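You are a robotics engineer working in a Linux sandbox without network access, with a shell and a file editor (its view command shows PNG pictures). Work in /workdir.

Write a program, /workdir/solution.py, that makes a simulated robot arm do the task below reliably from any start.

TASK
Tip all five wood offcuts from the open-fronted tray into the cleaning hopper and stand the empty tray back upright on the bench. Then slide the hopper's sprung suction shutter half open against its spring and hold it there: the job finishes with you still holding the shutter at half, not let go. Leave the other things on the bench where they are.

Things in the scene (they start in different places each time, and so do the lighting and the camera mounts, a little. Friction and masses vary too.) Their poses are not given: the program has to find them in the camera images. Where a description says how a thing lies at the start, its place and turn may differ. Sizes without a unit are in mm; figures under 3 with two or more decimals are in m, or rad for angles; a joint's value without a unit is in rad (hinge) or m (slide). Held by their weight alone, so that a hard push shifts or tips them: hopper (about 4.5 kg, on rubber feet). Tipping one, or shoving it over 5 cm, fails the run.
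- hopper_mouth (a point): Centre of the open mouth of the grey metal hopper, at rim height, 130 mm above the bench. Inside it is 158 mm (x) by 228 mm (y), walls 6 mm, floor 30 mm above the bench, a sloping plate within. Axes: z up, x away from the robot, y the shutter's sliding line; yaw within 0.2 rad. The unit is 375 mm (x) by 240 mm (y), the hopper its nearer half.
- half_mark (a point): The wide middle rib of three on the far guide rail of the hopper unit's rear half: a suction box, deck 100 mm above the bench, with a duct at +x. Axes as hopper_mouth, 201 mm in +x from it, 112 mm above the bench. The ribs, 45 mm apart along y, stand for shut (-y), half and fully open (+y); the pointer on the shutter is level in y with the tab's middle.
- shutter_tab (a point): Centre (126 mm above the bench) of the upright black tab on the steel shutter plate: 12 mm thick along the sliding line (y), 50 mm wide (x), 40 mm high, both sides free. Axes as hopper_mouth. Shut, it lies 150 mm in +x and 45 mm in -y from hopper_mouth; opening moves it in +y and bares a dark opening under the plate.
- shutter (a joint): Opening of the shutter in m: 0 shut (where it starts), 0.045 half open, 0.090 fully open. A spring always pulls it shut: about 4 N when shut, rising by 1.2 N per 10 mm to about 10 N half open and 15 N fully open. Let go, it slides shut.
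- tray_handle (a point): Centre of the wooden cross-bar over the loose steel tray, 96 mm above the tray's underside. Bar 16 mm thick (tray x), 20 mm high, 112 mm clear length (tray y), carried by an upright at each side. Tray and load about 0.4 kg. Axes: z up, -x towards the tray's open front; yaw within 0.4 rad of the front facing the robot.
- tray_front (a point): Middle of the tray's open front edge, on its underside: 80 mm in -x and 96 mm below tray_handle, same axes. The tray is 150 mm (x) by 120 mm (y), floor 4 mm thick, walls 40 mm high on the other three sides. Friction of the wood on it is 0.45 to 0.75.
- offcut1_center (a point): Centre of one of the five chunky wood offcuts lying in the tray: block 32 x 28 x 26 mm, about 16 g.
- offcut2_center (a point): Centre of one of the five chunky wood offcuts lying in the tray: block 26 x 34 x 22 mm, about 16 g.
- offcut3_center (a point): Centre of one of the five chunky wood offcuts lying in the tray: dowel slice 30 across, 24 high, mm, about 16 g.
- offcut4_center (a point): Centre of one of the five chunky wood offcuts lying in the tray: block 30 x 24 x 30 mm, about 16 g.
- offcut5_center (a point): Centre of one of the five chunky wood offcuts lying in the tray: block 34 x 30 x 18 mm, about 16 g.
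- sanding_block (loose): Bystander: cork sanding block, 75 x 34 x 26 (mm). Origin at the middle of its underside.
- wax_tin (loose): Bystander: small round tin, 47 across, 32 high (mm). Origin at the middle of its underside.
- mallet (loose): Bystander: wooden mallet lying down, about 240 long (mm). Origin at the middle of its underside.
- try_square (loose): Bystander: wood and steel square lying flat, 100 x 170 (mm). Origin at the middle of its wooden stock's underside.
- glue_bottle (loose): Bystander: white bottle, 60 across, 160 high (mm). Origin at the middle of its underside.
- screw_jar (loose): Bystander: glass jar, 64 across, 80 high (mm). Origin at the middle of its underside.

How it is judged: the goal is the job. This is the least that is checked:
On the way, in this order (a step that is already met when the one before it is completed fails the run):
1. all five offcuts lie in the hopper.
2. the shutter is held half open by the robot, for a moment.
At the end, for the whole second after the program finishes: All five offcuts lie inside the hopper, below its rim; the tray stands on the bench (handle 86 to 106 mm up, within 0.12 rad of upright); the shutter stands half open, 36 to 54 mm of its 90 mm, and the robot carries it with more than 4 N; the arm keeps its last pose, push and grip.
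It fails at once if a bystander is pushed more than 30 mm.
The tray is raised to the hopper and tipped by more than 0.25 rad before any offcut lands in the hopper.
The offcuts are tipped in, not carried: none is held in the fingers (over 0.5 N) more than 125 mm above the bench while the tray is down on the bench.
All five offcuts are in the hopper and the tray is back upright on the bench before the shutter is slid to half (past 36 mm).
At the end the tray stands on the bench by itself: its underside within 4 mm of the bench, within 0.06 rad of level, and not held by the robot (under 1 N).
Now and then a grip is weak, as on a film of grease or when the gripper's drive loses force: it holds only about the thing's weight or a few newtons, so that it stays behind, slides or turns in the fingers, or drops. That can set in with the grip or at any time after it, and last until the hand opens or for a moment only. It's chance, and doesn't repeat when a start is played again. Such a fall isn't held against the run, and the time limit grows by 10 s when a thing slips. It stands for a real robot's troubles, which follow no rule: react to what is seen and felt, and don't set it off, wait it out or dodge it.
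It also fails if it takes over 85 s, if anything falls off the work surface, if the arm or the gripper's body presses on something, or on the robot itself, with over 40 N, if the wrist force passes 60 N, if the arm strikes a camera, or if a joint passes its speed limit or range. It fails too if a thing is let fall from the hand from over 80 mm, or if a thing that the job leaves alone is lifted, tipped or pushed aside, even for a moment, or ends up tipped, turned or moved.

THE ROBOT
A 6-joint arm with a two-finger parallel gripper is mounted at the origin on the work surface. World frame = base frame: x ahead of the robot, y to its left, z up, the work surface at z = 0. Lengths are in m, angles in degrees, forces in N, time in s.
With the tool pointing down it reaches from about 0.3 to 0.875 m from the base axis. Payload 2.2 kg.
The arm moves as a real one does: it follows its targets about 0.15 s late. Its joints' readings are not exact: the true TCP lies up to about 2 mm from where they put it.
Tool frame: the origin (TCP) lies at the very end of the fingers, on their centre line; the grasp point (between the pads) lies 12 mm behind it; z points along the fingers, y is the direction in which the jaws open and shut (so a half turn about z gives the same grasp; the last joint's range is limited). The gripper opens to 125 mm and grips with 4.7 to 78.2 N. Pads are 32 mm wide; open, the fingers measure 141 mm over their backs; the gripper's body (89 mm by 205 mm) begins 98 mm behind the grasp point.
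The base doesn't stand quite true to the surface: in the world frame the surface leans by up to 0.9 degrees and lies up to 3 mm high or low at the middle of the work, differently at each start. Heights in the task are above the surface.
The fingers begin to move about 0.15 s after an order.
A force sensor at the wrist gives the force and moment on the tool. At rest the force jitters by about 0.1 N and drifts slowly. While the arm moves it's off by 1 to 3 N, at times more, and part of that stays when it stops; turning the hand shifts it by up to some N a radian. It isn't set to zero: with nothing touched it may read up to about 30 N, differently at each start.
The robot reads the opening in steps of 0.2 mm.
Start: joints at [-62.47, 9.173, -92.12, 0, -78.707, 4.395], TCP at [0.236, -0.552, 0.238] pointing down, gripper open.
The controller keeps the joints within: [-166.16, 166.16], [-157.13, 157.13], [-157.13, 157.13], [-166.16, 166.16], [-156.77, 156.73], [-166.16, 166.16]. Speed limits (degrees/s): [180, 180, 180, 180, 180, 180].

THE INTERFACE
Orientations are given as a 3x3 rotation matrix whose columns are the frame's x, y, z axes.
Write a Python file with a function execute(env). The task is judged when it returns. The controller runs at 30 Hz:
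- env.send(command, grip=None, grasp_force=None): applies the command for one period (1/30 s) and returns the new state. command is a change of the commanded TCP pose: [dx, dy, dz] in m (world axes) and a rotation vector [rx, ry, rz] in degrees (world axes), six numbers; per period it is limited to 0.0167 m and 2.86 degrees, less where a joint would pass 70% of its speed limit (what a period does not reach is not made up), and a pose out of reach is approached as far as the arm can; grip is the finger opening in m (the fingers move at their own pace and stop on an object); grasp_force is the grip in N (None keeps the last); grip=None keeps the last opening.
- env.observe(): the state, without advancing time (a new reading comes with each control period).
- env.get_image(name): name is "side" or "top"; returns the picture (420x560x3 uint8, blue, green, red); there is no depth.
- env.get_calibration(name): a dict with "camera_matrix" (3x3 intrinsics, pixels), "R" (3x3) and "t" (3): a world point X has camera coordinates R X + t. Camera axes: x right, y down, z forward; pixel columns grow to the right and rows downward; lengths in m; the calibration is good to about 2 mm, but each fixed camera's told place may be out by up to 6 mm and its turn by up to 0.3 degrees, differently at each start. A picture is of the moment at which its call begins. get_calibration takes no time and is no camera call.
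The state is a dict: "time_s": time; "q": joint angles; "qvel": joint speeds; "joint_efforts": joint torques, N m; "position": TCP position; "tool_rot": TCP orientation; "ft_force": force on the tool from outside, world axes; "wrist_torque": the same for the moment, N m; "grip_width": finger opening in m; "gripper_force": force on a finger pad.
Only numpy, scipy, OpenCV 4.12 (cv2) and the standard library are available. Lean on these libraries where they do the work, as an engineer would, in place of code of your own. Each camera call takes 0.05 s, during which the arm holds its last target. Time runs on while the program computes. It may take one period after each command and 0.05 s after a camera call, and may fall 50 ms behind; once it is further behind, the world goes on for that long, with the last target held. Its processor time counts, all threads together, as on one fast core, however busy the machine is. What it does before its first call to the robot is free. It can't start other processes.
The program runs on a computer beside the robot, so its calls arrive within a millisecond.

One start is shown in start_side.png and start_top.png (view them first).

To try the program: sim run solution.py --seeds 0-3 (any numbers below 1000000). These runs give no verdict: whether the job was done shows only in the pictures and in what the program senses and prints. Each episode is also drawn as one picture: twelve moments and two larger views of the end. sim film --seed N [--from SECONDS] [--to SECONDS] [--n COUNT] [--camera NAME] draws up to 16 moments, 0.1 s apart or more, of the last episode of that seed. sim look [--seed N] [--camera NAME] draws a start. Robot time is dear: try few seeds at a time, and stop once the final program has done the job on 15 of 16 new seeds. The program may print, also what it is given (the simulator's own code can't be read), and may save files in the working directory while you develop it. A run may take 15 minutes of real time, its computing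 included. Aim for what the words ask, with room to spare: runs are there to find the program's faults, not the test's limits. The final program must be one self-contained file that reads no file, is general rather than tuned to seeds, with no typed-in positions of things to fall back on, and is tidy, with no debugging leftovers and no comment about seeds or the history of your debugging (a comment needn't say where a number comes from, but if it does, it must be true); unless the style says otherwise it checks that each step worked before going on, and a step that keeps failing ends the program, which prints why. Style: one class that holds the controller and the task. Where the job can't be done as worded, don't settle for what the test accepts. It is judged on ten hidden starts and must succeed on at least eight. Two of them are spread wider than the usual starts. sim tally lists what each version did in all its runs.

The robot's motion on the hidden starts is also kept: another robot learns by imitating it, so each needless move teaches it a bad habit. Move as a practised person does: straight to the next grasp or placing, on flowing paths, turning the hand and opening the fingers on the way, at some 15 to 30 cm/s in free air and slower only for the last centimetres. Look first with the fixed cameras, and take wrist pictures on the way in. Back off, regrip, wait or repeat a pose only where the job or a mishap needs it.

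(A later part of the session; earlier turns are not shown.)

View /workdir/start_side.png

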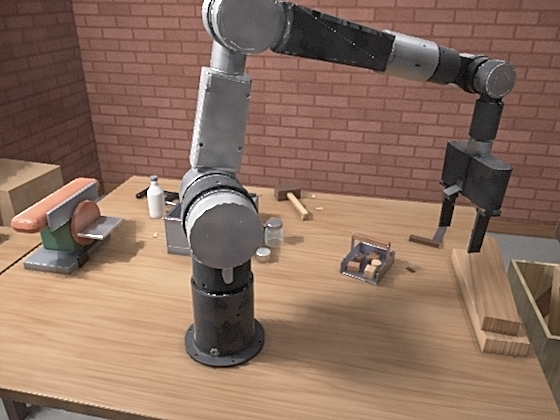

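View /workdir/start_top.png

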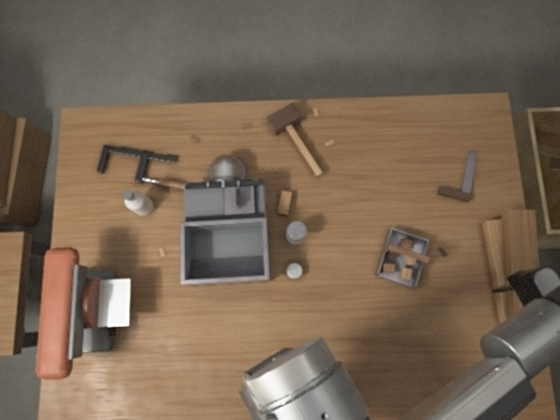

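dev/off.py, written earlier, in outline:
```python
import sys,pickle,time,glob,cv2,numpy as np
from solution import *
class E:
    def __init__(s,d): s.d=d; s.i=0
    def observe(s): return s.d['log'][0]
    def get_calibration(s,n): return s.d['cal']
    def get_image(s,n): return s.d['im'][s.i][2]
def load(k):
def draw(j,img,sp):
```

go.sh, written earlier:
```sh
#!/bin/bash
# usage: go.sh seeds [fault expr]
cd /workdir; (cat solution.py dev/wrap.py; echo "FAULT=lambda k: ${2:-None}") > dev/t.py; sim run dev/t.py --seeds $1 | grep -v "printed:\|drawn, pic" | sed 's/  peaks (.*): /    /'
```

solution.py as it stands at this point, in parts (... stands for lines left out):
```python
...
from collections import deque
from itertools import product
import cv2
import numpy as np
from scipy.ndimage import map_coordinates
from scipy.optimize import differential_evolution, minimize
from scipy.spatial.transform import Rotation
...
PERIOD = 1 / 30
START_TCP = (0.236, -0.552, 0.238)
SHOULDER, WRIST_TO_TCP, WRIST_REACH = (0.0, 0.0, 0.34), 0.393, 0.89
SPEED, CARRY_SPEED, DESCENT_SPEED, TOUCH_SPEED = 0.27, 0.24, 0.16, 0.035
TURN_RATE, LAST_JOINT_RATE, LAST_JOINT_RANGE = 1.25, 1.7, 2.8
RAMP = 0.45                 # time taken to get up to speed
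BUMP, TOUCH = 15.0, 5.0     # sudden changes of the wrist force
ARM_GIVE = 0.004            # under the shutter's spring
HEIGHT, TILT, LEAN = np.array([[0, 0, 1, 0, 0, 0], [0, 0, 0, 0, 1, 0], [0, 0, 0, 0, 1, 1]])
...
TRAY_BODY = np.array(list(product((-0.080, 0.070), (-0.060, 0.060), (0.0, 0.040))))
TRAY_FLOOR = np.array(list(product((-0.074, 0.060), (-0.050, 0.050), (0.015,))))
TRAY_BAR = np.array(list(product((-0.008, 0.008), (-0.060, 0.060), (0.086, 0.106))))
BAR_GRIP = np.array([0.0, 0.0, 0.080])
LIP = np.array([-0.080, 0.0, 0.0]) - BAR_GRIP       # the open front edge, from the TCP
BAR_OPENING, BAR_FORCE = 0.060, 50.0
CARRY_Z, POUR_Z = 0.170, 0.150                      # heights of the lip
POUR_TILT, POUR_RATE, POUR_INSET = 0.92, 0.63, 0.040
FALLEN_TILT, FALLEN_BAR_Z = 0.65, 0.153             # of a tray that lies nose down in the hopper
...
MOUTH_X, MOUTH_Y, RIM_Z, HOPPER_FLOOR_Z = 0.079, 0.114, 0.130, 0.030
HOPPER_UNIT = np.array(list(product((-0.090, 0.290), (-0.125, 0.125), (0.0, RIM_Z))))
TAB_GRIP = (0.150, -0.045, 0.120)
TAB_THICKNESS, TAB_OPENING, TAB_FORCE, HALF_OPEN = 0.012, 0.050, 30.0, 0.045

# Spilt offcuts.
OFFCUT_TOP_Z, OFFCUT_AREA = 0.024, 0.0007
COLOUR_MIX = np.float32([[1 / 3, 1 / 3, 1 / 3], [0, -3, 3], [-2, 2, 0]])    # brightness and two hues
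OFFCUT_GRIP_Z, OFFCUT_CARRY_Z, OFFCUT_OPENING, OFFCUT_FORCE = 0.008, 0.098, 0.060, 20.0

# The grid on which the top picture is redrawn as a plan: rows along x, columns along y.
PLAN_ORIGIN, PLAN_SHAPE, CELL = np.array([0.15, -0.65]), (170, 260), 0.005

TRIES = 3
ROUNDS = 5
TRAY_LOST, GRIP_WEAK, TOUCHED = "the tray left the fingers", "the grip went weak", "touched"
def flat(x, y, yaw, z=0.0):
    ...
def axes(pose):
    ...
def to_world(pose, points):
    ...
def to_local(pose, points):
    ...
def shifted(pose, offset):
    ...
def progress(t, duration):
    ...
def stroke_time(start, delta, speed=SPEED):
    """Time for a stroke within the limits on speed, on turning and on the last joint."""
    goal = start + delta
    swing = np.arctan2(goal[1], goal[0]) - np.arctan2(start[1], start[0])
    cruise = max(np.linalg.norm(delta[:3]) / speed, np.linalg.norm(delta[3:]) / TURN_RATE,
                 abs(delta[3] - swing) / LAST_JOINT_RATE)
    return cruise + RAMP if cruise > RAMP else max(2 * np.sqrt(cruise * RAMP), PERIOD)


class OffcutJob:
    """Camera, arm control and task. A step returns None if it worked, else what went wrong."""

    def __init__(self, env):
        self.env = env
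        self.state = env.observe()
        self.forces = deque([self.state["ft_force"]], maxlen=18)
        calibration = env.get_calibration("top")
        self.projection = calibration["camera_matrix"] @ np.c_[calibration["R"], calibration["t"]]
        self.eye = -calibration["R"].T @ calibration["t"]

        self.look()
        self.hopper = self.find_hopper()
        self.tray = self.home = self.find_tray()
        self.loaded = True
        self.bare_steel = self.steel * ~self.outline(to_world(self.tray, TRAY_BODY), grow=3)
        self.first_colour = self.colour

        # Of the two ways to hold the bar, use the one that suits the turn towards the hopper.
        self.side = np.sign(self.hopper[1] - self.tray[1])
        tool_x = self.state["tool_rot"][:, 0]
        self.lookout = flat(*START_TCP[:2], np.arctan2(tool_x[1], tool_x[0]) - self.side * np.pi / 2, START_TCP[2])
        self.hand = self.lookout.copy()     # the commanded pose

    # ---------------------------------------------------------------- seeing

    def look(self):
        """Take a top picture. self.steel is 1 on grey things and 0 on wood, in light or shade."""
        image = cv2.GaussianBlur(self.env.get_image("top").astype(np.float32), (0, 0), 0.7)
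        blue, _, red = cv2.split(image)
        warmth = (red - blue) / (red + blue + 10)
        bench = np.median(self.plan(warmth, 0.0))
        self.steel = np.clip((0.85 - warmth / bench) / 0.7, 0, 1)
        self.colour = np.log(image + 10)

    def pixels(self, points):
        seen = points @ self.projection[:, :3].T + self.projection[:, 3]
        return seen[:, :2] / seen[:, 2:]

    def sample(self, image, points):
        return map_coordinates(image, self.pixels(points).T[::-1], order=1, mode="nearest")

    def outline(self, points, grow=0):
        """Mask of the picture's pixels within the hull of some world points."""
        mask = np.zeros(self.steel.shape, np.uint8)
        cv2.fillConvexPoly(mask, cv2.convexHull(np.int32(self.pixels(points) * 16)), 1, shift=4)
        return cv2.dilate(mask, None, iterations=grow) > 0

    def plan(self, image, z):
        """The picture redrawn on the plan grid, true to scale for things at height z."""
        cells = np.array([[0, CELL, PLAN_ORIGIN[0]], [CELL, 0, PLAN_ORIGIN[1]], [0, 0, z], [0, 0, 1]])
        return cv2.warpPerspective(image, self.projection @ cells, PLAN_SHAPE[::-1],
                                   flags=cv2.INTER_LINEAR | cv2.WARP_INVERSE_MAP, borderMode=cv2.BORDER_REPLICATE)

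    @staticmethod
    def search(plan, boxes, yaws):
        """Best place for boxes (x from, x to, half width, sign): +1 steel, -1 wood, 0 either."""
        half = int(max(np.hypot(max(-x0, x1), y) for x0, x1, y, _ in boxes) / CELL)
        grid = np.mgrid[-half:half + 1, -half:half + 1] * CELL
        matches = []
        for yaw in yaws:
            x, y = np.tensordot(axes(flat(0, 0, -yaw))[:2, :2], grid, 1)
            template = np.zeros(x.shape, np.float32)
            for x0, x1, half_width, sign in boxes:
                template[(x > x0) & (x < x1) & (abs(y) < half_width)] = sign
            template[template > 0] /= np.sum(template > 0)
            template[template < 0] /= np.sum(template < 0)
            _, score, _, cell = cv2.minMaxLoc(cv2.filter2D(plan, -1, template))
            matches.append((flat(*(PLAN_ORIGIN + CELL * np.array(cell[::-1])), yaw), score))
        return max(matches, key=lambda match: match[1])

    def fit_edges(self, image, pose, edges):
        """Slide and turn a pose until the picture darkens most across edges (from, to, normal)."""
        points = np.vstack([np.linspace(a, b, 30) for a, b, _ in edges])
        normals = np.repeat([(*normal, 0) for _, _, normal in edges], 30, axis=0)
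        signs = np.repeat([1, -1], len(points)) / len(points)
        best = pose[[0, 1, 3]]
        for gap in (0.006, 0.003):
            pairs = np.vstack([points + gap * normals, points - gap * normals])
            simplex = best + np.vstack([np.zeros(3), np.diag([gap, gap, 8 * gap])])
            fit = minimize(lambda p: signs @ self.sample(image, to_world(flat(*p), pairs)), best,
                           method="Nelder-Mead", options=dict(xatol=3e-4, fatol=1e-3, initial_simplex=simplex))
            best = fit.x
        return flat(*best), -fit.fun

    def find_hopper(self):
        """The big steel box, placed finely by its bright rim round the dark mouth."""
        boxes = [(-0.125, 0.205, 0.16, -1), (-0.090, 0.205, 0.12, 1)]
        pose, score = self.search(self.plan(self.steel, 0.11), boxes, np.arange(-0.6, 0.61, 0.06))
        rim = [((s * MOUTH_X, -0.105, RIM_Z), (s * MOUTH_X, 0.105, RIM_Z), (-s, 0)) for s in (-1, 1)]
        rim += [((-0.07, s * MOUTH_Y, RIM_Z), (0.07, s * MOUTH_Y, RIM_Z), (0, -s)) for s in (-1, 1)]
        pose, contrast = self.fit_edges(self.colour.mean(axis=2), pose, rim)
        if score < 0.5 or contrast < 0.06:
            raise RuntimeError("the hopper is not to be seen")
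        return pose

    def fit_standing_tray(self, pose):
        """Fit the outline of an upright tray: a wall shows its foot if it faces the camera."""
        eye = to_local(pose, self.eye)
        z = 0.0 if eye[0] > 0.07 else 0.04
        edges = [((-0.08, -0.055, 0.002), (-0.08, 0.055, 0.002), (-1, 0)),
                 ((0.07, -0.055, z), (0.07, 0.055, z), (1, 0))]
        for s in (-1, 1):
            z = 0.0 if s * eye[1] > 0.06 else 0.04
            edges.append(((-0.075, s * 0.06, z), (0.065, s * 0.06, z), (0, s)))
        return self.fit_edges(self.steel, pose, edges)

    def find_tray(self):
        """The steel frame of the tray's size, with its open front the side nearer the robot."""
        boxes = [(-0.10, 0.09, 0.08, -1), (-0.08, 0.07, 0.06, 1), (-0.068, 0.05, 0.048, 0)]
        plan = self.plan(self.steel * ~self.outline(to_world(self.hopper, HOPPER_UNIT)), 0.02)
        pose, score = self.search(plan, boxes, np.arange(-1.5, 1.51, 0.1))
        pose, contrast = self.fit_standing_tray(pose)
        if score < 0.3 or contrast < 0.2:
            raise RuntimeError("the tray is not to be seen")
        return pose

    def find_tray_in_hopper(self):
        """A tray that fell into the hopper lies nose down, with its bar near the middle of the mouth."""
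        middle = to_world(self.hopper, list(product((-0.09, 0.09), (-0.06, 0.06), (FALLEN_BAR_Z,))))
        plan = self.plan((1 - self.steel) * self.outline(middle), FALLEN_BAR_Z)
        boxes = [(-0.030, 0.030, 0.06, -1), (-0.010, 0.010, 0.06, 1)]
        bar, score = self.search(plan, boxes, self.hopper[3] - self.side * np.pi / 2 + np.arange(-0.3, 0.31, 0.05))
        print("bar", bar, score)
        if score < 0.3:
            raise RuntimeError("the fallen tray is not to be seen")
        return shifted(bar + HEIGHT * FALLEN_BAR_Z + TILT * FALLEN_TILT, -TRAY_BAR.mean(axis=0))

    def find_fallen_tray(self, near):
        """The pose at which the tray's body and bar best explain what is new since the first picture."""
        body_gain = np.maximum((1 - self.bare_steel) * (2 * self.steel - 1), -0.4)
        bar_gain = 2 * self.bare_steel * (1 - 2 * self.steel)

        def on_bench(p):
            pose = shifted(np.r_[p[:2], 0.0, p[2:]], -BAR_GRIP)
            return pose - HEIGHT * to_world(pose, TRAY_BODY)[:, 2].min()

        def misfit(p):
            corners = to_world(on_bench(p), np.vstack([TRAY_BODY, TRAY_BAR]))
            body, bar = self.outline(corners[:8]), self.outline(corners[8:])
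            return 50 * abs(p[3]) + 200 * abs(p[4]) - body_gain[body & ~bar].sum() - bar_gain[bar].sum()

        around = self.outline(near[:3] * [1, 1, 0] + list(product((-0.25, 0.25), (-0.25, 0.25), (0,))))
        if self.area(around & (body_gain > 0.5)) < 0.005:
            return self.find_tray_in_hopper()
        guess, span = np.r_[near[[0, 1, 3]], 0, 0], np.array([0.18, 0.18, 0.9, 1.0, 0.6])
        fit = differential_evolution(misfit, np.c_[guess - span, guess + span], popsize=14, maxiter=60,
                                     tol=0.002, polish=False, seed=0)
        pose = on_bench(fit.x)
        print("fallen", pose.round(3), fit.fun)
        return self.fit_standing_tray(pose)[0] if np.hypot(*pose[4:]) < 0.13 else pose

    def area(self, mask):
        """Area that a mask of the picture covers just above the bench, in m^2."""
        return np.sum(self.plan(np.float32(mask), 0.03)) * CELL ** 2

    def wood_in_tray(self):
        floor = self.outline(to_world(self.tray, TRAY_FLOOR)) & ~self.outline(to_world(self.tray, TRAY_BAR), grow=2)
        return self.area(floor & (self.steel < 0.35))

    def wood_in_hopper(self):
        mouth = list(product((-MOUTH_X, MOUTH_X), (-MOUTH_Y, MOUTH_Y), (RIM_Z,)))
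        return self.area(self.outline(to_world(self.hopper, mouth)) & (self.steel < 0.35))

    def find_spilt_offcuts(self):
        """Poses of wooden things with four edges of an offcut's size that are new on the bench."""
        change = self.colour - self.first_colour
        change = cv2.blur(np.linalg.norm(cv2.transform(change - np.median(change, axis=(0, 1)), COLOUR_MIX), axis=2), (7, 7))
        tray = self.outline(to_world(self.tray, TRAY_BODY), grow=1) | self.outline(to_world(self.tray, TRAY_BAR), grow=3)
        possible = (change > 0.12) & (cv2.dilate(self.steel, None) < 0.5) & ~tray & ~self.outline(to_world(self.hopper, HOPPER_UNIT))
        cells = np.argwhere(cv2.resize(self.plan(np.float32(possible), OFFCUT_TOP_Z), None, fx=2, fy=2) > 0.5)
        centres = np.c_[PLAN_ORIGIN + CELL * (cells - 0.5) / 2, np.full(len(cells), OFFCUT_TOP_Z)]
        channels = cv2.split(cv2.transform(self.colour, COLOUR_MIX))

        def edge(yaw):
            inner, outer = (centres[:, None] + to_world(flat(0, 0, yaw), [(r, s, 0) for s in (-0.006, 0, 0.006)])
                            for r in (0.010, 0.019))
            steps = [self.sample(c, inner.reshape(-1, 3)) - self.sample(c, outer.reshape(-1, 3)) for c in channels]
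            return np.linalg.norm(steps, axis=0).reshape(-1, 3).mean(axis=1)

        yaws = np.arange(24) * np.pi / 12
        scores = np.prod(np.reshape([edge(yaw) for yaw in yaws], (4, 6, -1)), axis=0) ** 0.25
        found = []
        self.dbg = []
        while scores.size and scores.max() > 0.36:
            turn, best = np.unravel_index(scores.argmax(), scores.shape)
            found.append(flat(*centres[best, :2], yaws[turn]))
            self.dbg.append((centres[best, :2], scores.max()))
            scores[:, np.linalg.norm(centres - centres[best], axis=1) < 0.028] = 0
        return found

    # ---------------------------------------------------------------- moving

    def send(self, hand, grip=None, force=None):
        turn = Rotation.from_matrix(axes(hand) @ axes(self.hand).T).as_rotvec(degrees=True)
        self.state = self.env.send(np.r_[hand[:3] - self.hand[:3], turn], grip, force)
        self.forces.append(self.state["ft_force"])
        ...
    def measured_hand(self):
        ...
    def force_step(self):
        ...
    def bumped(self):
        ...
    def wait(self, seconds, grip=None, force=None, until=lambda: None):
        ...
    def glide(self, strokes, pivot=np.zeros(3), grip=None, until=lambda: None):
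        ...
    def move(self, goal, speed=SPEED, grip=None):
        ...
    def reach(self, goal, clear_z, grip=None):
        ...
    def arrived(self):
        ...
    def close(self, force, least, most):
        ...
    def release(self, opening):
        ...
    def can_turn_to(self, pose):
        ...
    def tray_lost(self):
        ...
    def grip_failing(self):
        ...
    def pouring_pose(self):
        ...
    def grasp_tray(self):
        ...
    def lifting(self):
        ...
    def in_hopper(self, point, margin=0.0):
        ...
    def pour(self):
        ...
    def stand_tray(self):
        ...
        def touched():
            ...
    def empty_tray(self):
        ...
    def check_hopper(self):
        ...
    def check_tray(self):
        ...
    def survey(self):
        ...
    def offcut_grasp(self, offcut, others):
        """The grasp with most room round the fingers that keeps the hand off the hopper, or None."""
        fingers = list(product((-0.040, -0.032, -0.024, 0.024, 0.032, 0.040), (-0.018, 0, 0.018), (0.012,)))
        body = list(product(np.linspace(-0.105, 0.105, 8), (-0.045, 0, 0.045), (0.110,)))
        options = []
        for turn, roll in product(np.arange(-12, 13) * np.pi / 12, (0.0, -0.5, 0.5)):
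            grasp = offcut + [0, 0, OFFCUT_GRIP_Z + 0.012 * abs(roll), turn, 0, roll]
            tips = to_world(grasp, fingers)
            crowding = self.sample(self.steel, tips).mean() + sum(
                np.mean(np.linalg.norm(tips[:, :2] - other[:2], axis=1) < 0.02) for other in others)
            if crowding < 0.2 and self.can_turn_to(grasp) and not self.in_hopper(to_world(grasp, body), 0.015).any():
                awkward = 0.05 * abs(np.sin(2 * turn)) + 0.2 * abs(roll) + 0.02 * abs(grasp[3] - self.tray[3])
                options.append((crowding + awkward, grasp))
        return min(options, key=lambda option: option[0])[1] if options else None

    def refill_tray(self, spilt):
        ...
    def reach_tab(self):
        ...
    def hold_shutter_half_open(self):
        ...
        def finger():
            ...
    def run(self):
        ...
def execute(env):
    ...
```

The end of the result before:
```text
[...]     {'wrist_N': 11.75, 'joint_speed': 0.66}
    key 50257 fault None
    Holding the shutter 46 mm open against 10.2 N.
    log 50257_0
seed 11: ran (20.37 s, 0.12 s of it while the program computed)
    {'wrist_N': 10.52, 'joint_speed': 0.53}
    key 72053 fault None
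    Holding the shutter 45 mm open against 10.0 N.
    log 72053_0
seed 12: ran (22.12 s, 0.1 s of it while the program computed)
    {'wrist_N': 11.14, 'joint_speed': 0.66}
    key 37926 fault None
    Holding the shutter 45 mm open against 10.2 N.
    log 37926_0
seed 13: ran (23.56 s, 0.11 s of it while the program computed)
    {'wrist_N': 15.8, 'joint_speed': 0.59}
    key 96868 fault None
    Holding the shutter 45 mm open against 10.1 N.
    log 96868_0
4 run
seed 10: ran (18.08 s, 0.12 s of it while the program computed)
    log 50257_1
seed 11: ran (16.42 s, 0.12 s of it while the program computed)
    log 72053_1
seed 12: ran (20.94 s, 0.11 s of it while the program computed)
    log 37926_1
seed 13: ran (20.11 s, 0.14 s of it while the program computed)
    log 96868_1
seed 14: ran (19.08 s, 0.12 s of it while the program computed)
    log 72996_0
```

```bash
cd /workdir; cat > dev/sp.py <<'E'
import sys; sys.path.insert(0,'dev')
from off import *
out=[]
for k in sys.argv[1:]:
    d,e,j=load(k); e.i=-2; j.look(); j.find_spilt_offcuts()
    u,v=np.int32(j.pixels(np.array([[.33,np.sign(j.tray[1])*.16,0]]))[0]); f=5
    crop=lambda im:cv2.resize(im[v-50:v+50,u-55:u+55],None,fx=f,fy=f,interpolation=cv2.INTER_CUBIC)
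    a=crop(d['im'][-2][2]); ch=j.colour-j.first_colour; ch=cv2.transform(ch-np.median(ch,axis=(0,1)),COLOUR_MIX)
    for p,s in j.dbg:
        q=tuple(np.int32((j.pixels(np.r_[p,.024][None])[0]-[u-55,v-50]+.5)*f)); cv2.circle(a,q,25,(255,255,0),1); cv2.putText(a,'%.2f'%s,(q[0]+20,q[1]),0,.5,(255,255,255),1)
    print(k,[(p.round(2),round(float(s),2)) for p,s in j.dbg])
    out+= [a]+[cv2.cvtColor(crop(np.clip(128+ch[...,c]*g,0,255).astype(np.uint8)),cv2.COLOR_GRAY2BGR) for c,g in((0,200),(1,400),(2,400))]
mont(out,4)
E
python3 dev/sp.py 50257_1 72053_1 37926_1 96868_1
```

View /workdir/dev/z.png

```text
50257_1 [(array([ 0.36, -0.07]), 0.54), (array([ 0.34, -0.17]), 0.36)]
72053_1 [(array([ 0.36, -0.05]), 0.77), (array([ 0.22, -0.02]), 0.59), (array([ 0.34, -0.08]), 0.43)]
37926_1 [(array([0.44, 0.21]), 0.48)]
96868_1 [(array([0.44, 0.16]), 0.6), (array([0.46, 0.2 ]), 0.41), (array([0.52, 0.32]), 0.4)]
```

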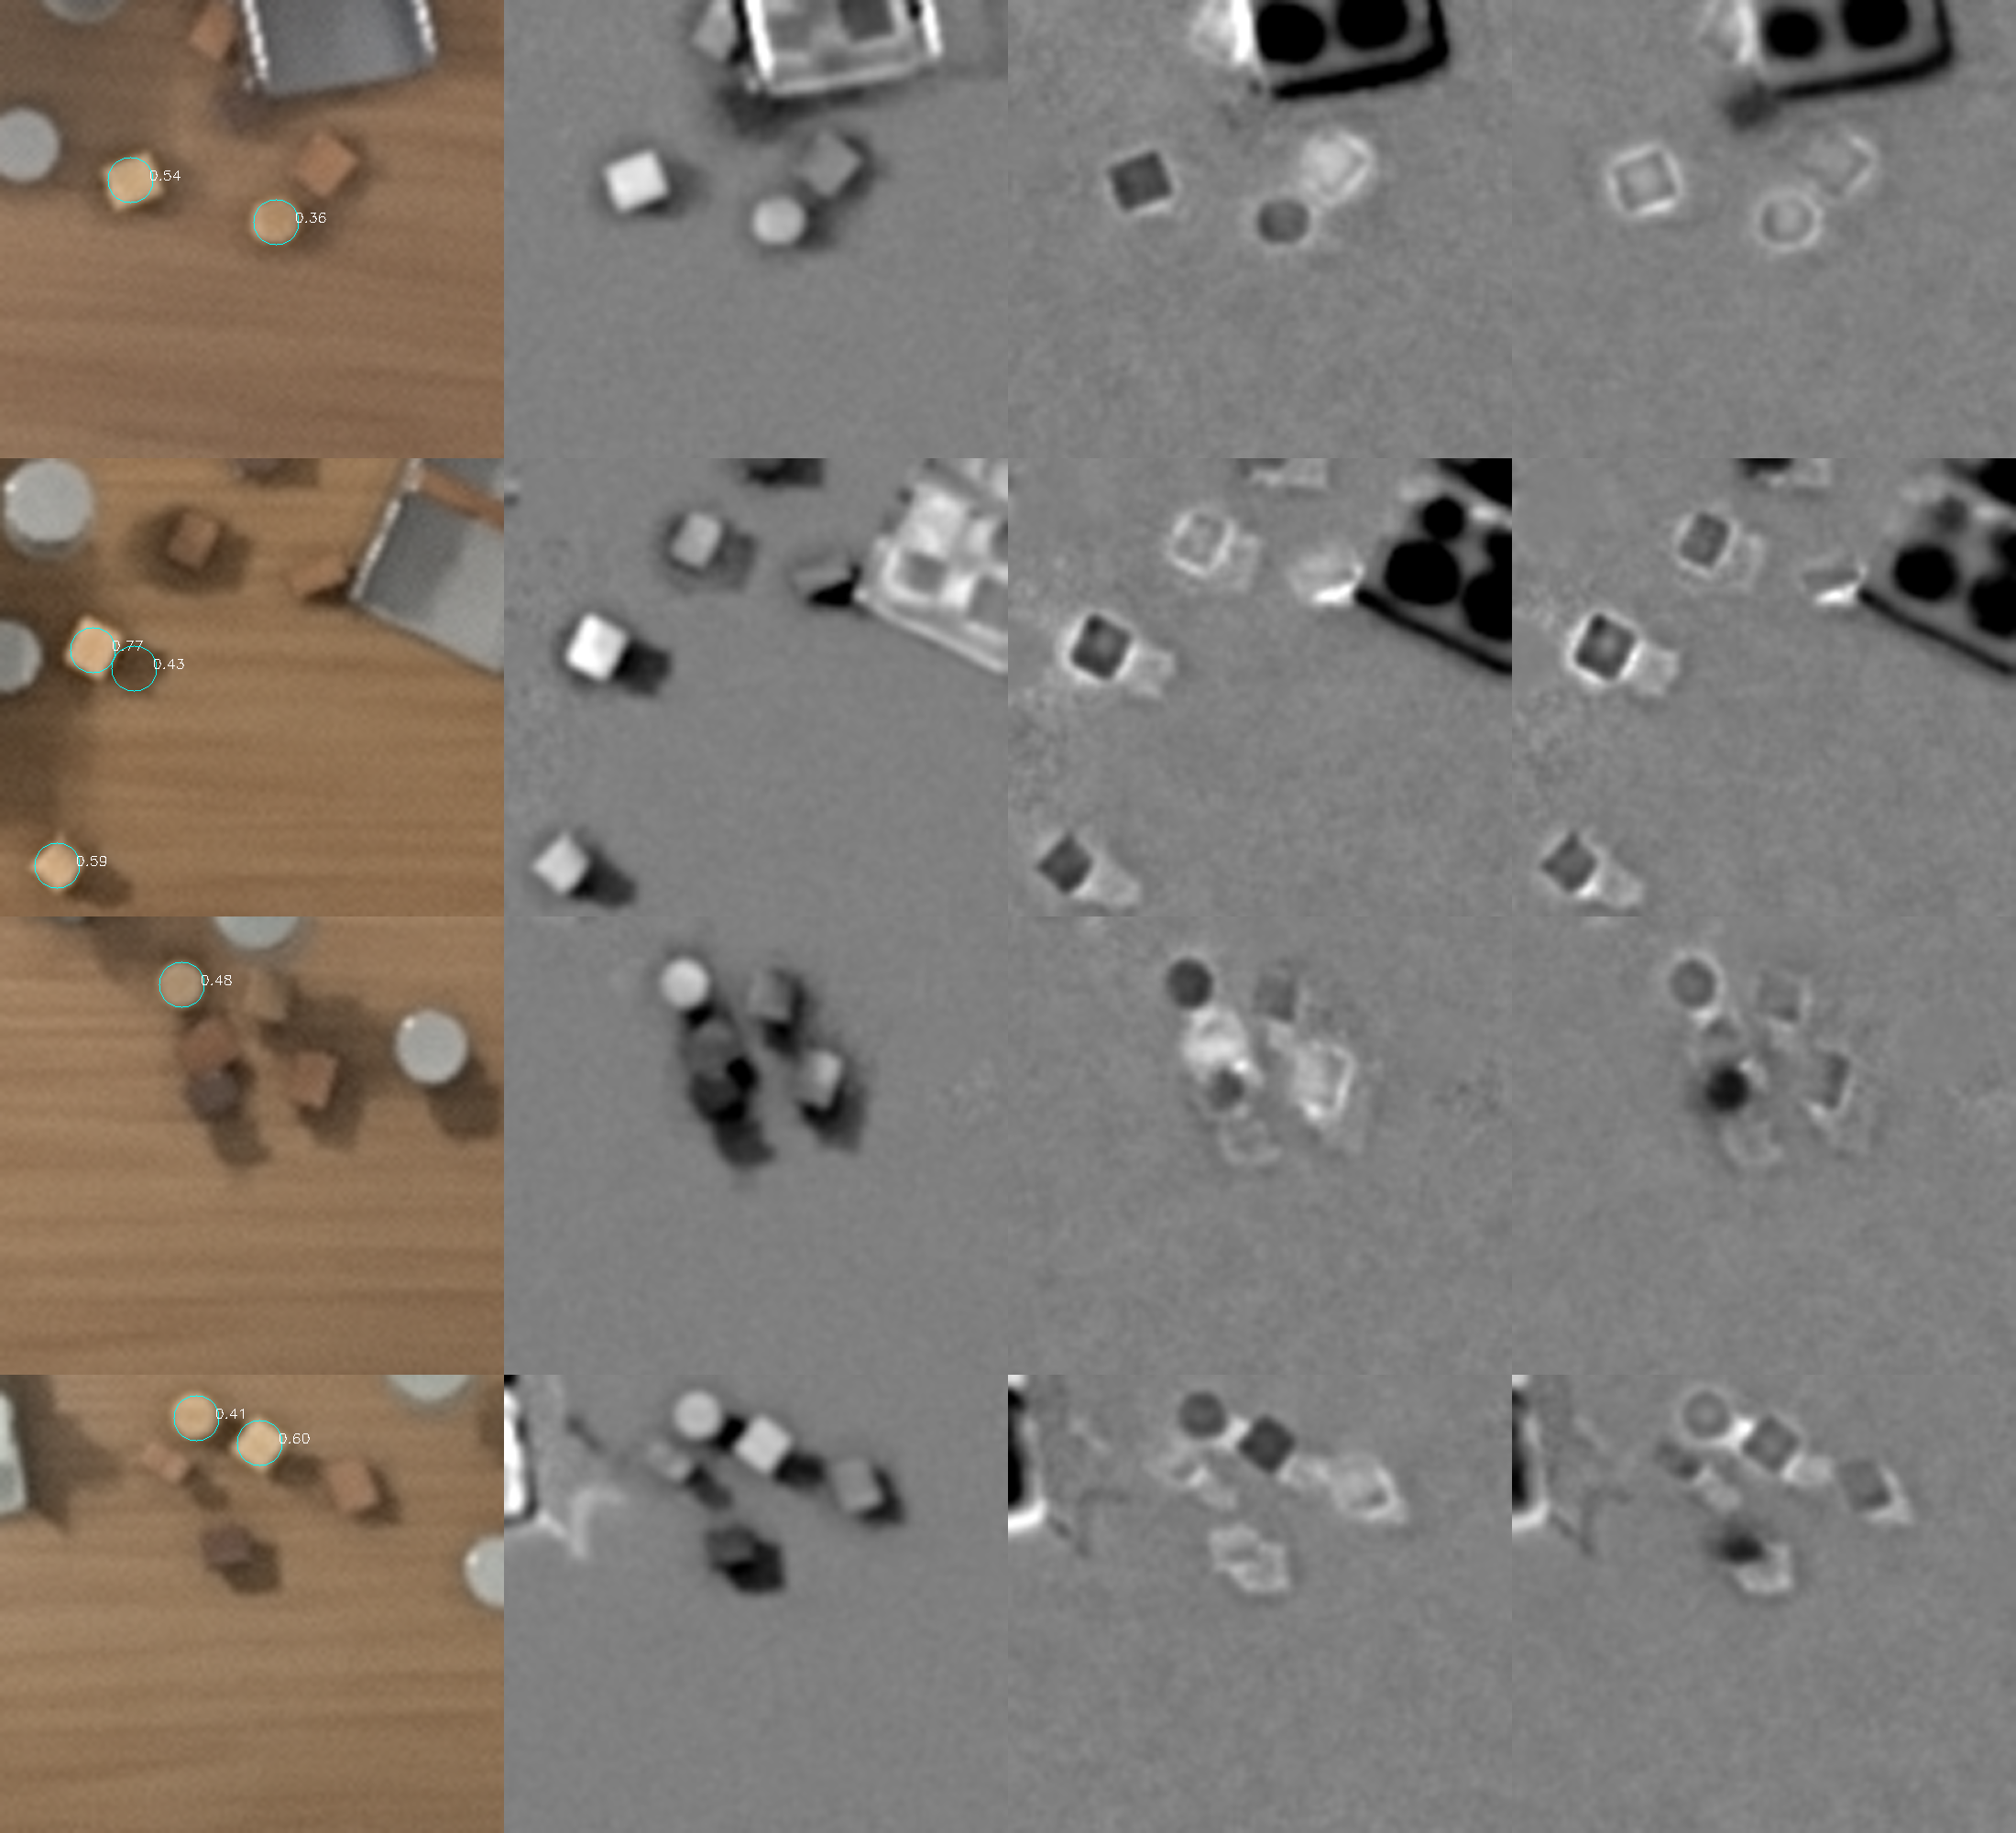

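```bash
cd /workdir; python3 - <<'E'
s=open('solution.py').read()
a=s.index("    def find_spilt_offcuts"); b=s.index("    # ---------------------------------------------------------------- moving")
s=s[:a]+'''    @staticmethod
    def unlike(colour, ground):
        """How far two log-colour pictures differ other than by shade, which darkens and warms."""
        blue, green, red = cv2.split(colour - ground)
        lighter = (blue + green + red) / 3
        redder = 3 * (red - green) - 2 * (green - blue)
        cooler = np.maximum(2 * (blue - red) + 0.2 * np.maximum(-lighter, 0), 0)
        return np.sqrt((0.6 * np.maximum(lighter, 0)) ** 2 + redder ** 2 + (0.5 * cooler) ** 2)

    def unlike_bench(self, colour, steel):
        wood = np.float32(steel < 0.3)[..., None]
        return self.unlike(colour, cv2.blur(colour * wood, (41, 41)) / (cv2.blur(wood, (41, 41))[..., None] + 1e-6))

    def find_spilt_offcuts(self):
        """Wooden lumps that differ both from the bench round them and from the first picture."""
        exposure = np.median(self.colour - self.first_colour, axis=(0, 1))
        new = np.minimum(self.unlike(self.colour - exposure, self.first_colour), self.unlike_bench(self.colour, self.steel))
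        others = (self.unlike_bench(self.first_colour, self.first_steel) > 0.15) & ~self.first_tray
        others = cv2.morphologyEx(np.uint8(others), cv2.MORPH_OPEN, np.ones((3, 3))) | np.uint8(self.steel > 0.85)
        new *= cv2.dilate(others, None, iterations=2) == 0
        for thing in (to_world(self.tray, TRAY_BODY), to_world(self.tray, TRAY_BAR), to_world(self.hopper, HOPPER_UNIT)):
            new *= ~self.outline(thing, grow=3)
        score = cv2.GaussianBlur(self.plan(np.minimum(new, 0.25), OFFCUT_TOP_Z), (0, 0), 1.6)
        found = []
        self.dbg = []; self.new = new
        while score.max() > 0.06:
            cell = cv2.minMaxLoc(score)[3]
            found.append(flat(*(PLAN_ORIGIN + CELL * np.array(cell[::-1])), 0))
            self.dbg.append((found[-1][:2], score.max()))
            cv2.circle(score, cell, 5, 0, -1)
        return found

'''+s[b:]
s=s.replace("""        self.bare_steel = self.steel * ~self.outline(to_world(self.tray, TRAY_BODY), grow=3)
        self.first_colour = self.colour
""","""        self.first_colour, self.first_steel = self.colour, self.steel
        self.first_tray = self.outline(to_world(self.tray, np.vstack([TRAY_BODY, TRAY_BAR])), grow=4)
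""")
s=s.replace("""        body_gain = np.maximum((1 - self.bare_steel) * (2 * self.steel - 1), -0.4)
        bar_gain = 2 * self.bare_steel * (1 - 2 * self.steel)
""","""        background = self.first_steel * ~self.first_tray
        body_gain = np.maximum((1 - background) * (2 * self.steel - 1), -0.4)
        bar_gain = 2 * background * (1 - 2 * self.steel)
""")
s=s.replace("COLOUR_MIX = np.float32([[1 / 3, 1 / 3, 1 / 3], [0, -3, 3], [-2, 2, 0]])    # brightness and two hues\n","")
open('solution.py','w').write(s)
E
cat > dev/sp.py <<'E'
import sys; sys.path.insert(0,'dev')
from off import *
out=[]
for k in sys.argv[1:]:
    d,e,j=load(k); e.i=-2; j.look()
    l=next((l for l in d['log'] if l['grip_width']<.01),None)
    if l: x=l['tool_rot'][:,0]; j.tray=j.find_fallen_tray(flat(*l['position'][:2],np.arctan2(x[1],x[0])-j.side*np.pi/2))
    else: j.tray=j.fit_standing_tray(j.tray)[0]
    j.find_spilt_offcuts()
    u,v=np.int32(j.pixels(np.array([[.45,np.sign(j.home[1])*.16,0]]))[0]); f=3
    crop=lambda im:cv2.resize(im[v-90:v+90,u-90:u+90],None,fx=f,fy=f,interpolation=cv2.INTER_CUBIC)
    a=crop(d['im'][-2][2])
    for p,s in j.dbg:
        q=tuple(np.int32((j.pixels(np.r_[p,.024][None])[0]-[u-90,v-90]+.5)*f)); cv2.circle(a,q,15,(255,255,0),1); cv2.putText(a,'%.2f'%s,(q[0]+14,q[1]),0,.5,(255,255,255),1)
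    print(k,[(p.round(2).tolist(),round(float(s),2)) for p,s in j.dbg])
    out+= [a,cv2.cvtColor(crop(np.clip(j.new*800,0,255).astype(np.uint8)),cv2.COLOR_GRAY2BGR)]
mont(out,4)
E
python3 dev/sp.py 50257_1 72053_1 37926_1 96868_1 72996_0 91110_1 82890_1 25568_1
```

View /workdir/dev/z.png

```text
50257_1 [([0.36, -0.07], 0.22), ([0.34, -0.17], 0.16), ([0.26, -0.64], 0.14), ([0.38, -0.2], 0.11), ([0.41, -0.14], 0.11), ([0.46, -0.12], 0.1)]
72053_1 [([0.36, -0.05], 0.22), ([0.49, -0.16], 0.19), ([0.22, -0.03], 0.18), ([0.26, -0.65], 0.14), ([0.43, -0.12], 0.1), ([0.4, -0.2], 0.08), ([0.34, -0.05], 0.06)]
37926_1 [([0.37, 0.19], 0.18), ([0.44, 0.21], 0.17), ([0.4, 0.19], 0.16), ([0.38, 0.12], 0.13), ([0.26, -0.63], 0.1), ([0.39, 0.17], 0.08), ([0.34, 0.18], 0.07), ([0.36, 0.17], 0.06)]
96868_1 [([0.44, 0.16], 0.2), ([0.37, 0.18], 0.18), ([0.46, 0.2], 0.15), ([0.26, -0.63], 0.13), ([0.41, 0.09], 0.12), ([0.43, 0.22], 0.1)]
72996_0 [([0.48, 0.17], 0.21), ([0.42, 0.2], 0.21), ([0.34, 0.17], 0.14), ([0.26, -0.64], 0.08), ([0.38, 0.2], 0.07)]
fallen [ 0.611  0.222  0.002 -0.01  -0.028  0.003] -1118.8125113052702
91110_1 [([0.5, 0.22], 0.22), ([0.58, 0.36], 0.15), ([0.26, 0.62], 0.12), ([0.3, 0.63], 0.11), ([0.5, 0.25], 0.07), ([0.48, 0.64], 0.07)]
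fallen [ 0.52  -0.084  0.001 -1.241 -0.005  0.01 ] -731.4980809443019
82890_1 [([0.2, -0.4], 0.16), ([0.36, -0.48], 0.16), ([0.4, -0.52], 0.15), ([0.26, -0.38], 0.14), ([0.22, -0.38], 0.14), ([0.15, -0.36], 0.13), ([0.34, -0.46], 0.13), ([0.29, -0.41], 0.13), ([0.32, -0.44], 0.13), ([0.18, -0.37], 0.09), ([0.39, -0.49], 0.08), ([0.42, -0.55], 0.08), ([0.26, -0.65], 0.08), ([0.54, 0.05], 0.07), ([0.25, -0.36], 0.06)]
fallen [ 0.524  0.104  0.003  0.575 -0.044 -0.003] -1504.2864061599532
25568_1 [([0.15, 0.61], 0.08), ([0.26, 0.6], 0.07)]
```

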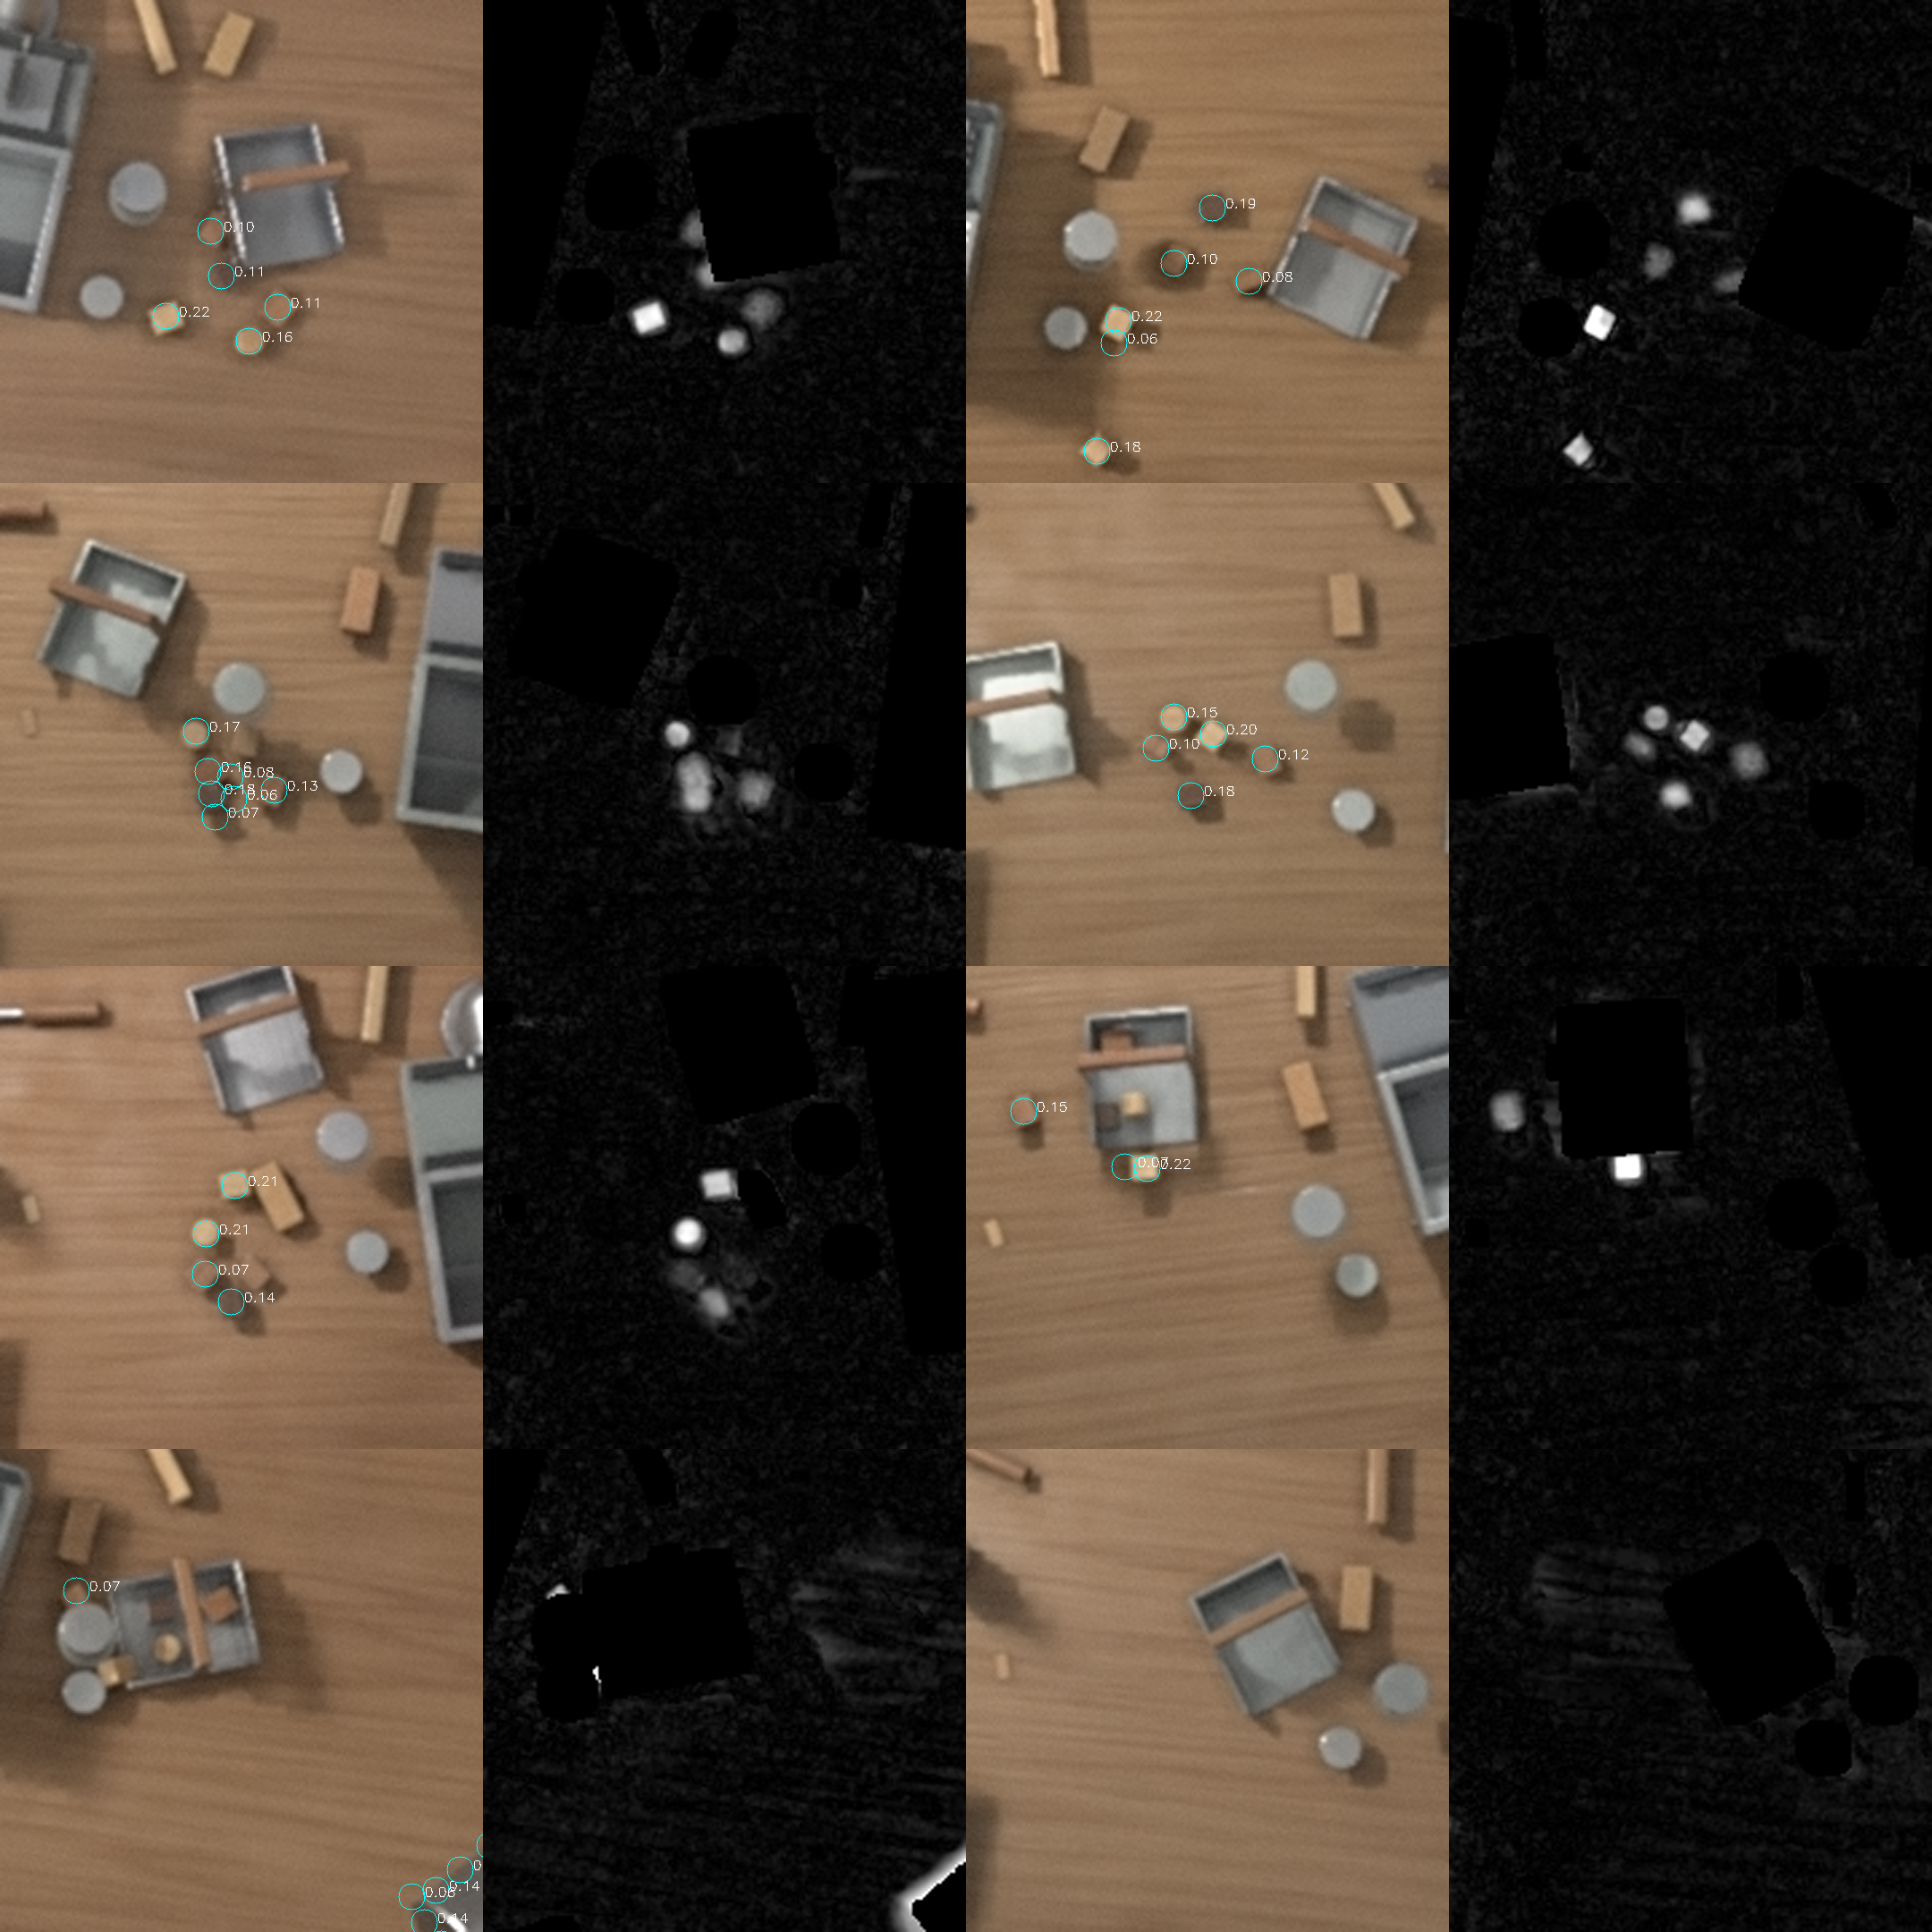

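```bash
cd /workdir; python3 - <<'E'
s=open('solution.py').read()
a=s.index("        others = (self.unlike_bench(self.first_colour"); b=s.index("    # ---------------------------------------------------------------- moving")
s=s[:a]+'''        new *= cv2.dilate(np.uint8(self.bystanders() | (self.steel > 0.85)), None, iterations=2) == 0
        for thing in (to_world(self.tray, TRAY_BODY), to_world(self.tray, TRAY_BAR), to_world(self.hopper, HOPPER_UNIT)):
            new *= ~self.outline(thing, grow=2)
        circle = [(0.22 * np.cos(a), 0.22 * np.sin(a), 0) for a in np.arange(12) * np.pi / 6]
        new *= self.outline(np.vstack([to_world(self.home, circle), to_world(self.hopper, circle)]))
        score = cv2.GaussianBlur(self.plan(np.minimum(new, 0.25), OFFCUT_TOP_Z), (0, 0), 1.6)
        peaks = np.argwhere((score == cv2.dilate(score, np.ones((7, 7)))) & (score > 0.055))
        peaks = sorted(peaks, key=lambda cell: -score[tuple(cell)])[:5]
        self.dbg = [(PLAN_ORIGIN + CELL * c, score[tuple(c)]) for c in peaks]; self.new = new
        return [flat(*(PLAN_ORIGIN + CELL * cell), 0) for cell in peaks]

'''+s[b:]
s=s.replace('''    def find_spilt_offcuts(self):''','''    def bystanders(self):
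        """Mask of all that was on the bench in the first picture, except the tray."""
        things = (self.unlike_bench(self.first_colour, self.first_steel) > 0.15) & ~self.first_tray
        return cv2.morphologyEx(np.uint8(things), cv2.MORPH_OPEN, np.ones((3, 3))) > 0

    def find_spilt_offcuts(self):''')
s=s.replace("        options = []\n","        obstacles = np.maximum(self.steel, 3 * np.float32(self.bystanders()))\n        options = []\n").replace("crowding = self.sample(self.steel, tips)","crowding = self.sample(obstacles, tips)")
s=s.replace("0.05 * abs(np.sin(2 * turn)) + ","").replace("0.008, 0.098, 0.060, 20.0","0.008, 0.098, 0.064, 20.0")
open('solution.py','w').write(s)
E
python3 dev/sp.py 50257_1 72053_1 37926_1 96868_1 72996_0 91110_1 82890_1 25568_1
dev/go.sh 1,2,4-9 "({91110:1.0,82890:0.05,88806:2.3,57392:3.0,46709:3.6,99990:1.4,79368:6.2,25568:7.3}[k],'drop')" | grep -v ODD
```

```text
50257_1 [([0.36, -0.07], 0.22), ([0.34, -0.17], 0.16), ([0.41, -0.14], 0.12), ([0.38, -0.2], 0.11), ([0.46, -0.12], 0.1)]
72053_1 [([0.36, -0.05], 0.22), ([0.49, -0.16], 0.19), ([0.22, -0.03], 0.17), ([0.43, -0.12], 0.1), ([0.4, -0.2], 0.08)]
37926_1 [([0.37, 0.19], 0.18), ([0.44, 0.21], 0.17), ([0.38, 0.12], 0.13), ([0.43, 0.15], 0.06)]
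96868_1 [([0.44, 0.16], 0.2), ([0.37, 0.18], 0.18), ([0.46, 0.2], 0.15), ([0.41, 0.09], 0.12), ([0.43, 0.22], 0.1)]
72996_0 [([0.48, 0.17], 0.21), ([0.43, 0.2], 0.18)]
fallen [ 0.611  0.222  0.002 -0.01  -0.028  0.003] -1118.8125113052702
91110_1 [([0.5, 0.22], 0.22), ([0.58, 0.36], 0.15)]
fallen [ 0.52  -0.084  0.001 -1.241 -0.005  0.01 ] -731.4980809443019
82890_1 [([0.54, 0.05], 0.07), ([0.45, -0.01], 0.07), ([0.51, -0.27], 0.06)]
fallen [ 0.524  0.104  0.003  0.575 -0.044 -0.003] -1504.2864061599532
25568_1 []
seed 1: ran (47.68 s, 2.25 s of it while the program computed)
    {'wrist_N': 11.32, 'joint_speed': 0.62}
    key 91110 fault (1.0, 'drop')
    Taking a fresh look: the tray left the fingers.
    fallen [ 0.609  0.21   0.001  0.369 -0.011 -0.   ] -909.0486725579187
    spilt [(array([0.6  , 0.385]), np.float32(0.16041066))] True
    Taking a fresh look: offcuts may have been spilt.
    fallen [ 0.609  0.21   0.     0.384 -0.001 -0.005] -1523.358034720933
    spilt [] False
    Holding the shutter 45 mm open against 10.1 N.
    log 91110_2
seed 2: ran (23.69 s, 0.09 s of it while the program computed)
    {'wrist_N': 16.64, 'joint_speed': 0.44}
    key 82890 fault (0.05, 'drop')
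    Stood the tray down to grip it again: the grip went weak.
    Holding the shutter 44 mm open against 10.0 N.
    log 82890_2
seed 4: stopped at 30.27 s: the force at the wrist passed 60 N (30.27 s, 0.85 s of it while the program computed)
    {'wrist_N': 60.85, 'joint_speed': 0.63}
    key 88806 fault (2.3, 'drop')
    Taking a fresh look: the tray left the fingers.
    fallen [ 0.438 -0.037  0.004 -1.704  0.012  0.049] -1093.7476312798676
    spilt [(array([ 0.33, -0.08]), np.float32(0.13734)), (array([0.415, 0.08 ]), np.float32(0.11654737)), (array([0.33 , 0.045]), np.float32(0.06893844))] True
seed 5: ran (15.82 s, 0.12 s of it while the program computed)
    {'wrist_N': 32.75, 'joint_speed': 0.47}
    key 57392 fault (3.0, 'drop')
    Taking a fresh look: the tray left the fingers.
    bar [ 0.39       -0.255       0.          1.48605768  0.          0.        ] 0.5136191248893738
    spilt [] True
    Stopped: the tray cannot be stood down: the hand bumped into something.
    log 57392_2
seed 6: ran (36.0 s, 0.9 s of it while the program computed)
    {'wrist_N': 11.02, 'joint_speed': 0.64}
    key 46709 fault (3.6, 'drop')
    Taking a fresh look: the tray left the fingers.
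    bar [ 0.425       0.175       0.         -1.52140824  0.          0.        ] 0.7142605781555176
    spilt [] True
    Taking a fresh look: offcuts may have been spilt.
    fallen [ 0.604 -0.208  0.001  0.023  0.001 -0.009] -1356.4841475571682
    spilt [] False
    Holding the shutter 45 mm open against 10.3 N.
    log 46709_2
seed 7: ran (84.54 s, 6.71 s of it while the program computed)
    {'wrist_N': 19.35, 'joint_speed': 0.6}
    key 99990 fault (1.4, 'drop')
    Taking a fresh look: the tray left the fingers.
    fallen [0.465 0.084 0.003 0.569 0.017 0.023] -737.8078177819924
    spilt [(array([ 0.475, -0.03 ]), np.float32(0.08192446))] True
    Taking a fresh look: offcuts may have been spilt.
    fallen [0.533 0.211 0.002 0.094 0.023 0.   ] -1409.7749741399753
    spilt [(array([ 0.48 , -0.035]), np.float32(0.068667196))] False
    Taking a fresh look: offcuts may have been spilt.
    fallen [ 0.534  0.205  0.002  0.094  0.021 -0.   ] -1430.1086956233762
    spilt [(array([0.365, 0.13 ]), np.float32(0.24963225))] False
    Taking a fresh look: offcuts may have been spilt.
    fallen [0.537 0.206 0.002 0.093 0.021 0.008] -1427.4643471365343
    spilt [(array([0.365, 0.13 ]), np.float32(0.24973184))] False
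    Taking a fresh look: offcuts may have been spilt.
    fallen [ 0.537  0.205  0.002  0.093  0.024 -0.003] -1415.7648856009318
    spilt [(array([0.365, 0.13 ]), np.float32(0.24973787))] False
    Stopped: the offcuts are not all in the hopper after several tries.
    log 99990_2
seed 8: ran (54.78 s, 6.61 s of it while the program computed)
    {'wrist_N': 7.16, 'joint_speed': 0.56}
    key 79368 fault (6.2, 'drop')
    Taking a fresh look: the tray left the fingers.
    fallen [ 0.446  0.051  0.047 -1.403 -0.732 -0.   ] -1021.0517554938708
    spilt [(array([0.535, 0.025]), np.float32(0.06950062)), (array([ 0.44, -0.07]), np.float32(0.057004437))] True
    Taking a fresh look: no firm grip on the bar.
    fallen [ 0.446  0.051  0.048 -1.399 -0.747  0.003] -1017.2254532817074
    spilt [(array([0.535, 0.025]), np.float32(0.07658618)), (array([ 0.44, -0.07]), np.float32(0.05623972))] True
    Taking a fresh look: no firm grip on the bar.
    fallen [ 0.446  0.051  0.048 -1.406 -0.743  0.011] -1021.8494772371074
    spilt [(array([0.535, 0.025]), np.float32(0.07732665)), (array([ 0.44, -0.07]), np.float32(0.057266843))] True
    Taking a fresh look: no firm grip on the bar.
    fallen [ 0.448  0.055  0.045 -1.113 -0.7    0.004] -1015.9836019207947
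    spilt [(array([ 0.44, -0.07]), np.float32(0.05869117))] True
    Taking a fresh look: no firm grip on the bar.
    fallen [ 0.446  0.052  0.048 -1.414 -0.755  0.008] -1017.3621821074217
    spilt [(array([0.535, 0.025]), np.float32(0.07502544))] True
    Stopped: the offcuts are not all in the hopper after several tries.
    log 79368_2
seed 9: ran (34.83 s, 1.26 s of it while the program computed)
    {'wrist_N': 12.37, 'joint_speed': 0.51}
    key 25568 fault (7.3, 'drop')
    Taking a fresh look: the tray left the fingers.
    fallen [ 0.51   0.096  0.001  0.885 -0.019 -0.   ] -1505.7907817097744
    spilt [] False
    Holding the shutter 44 mm open against 10.5 N.
    log 25568_2
8 run
```

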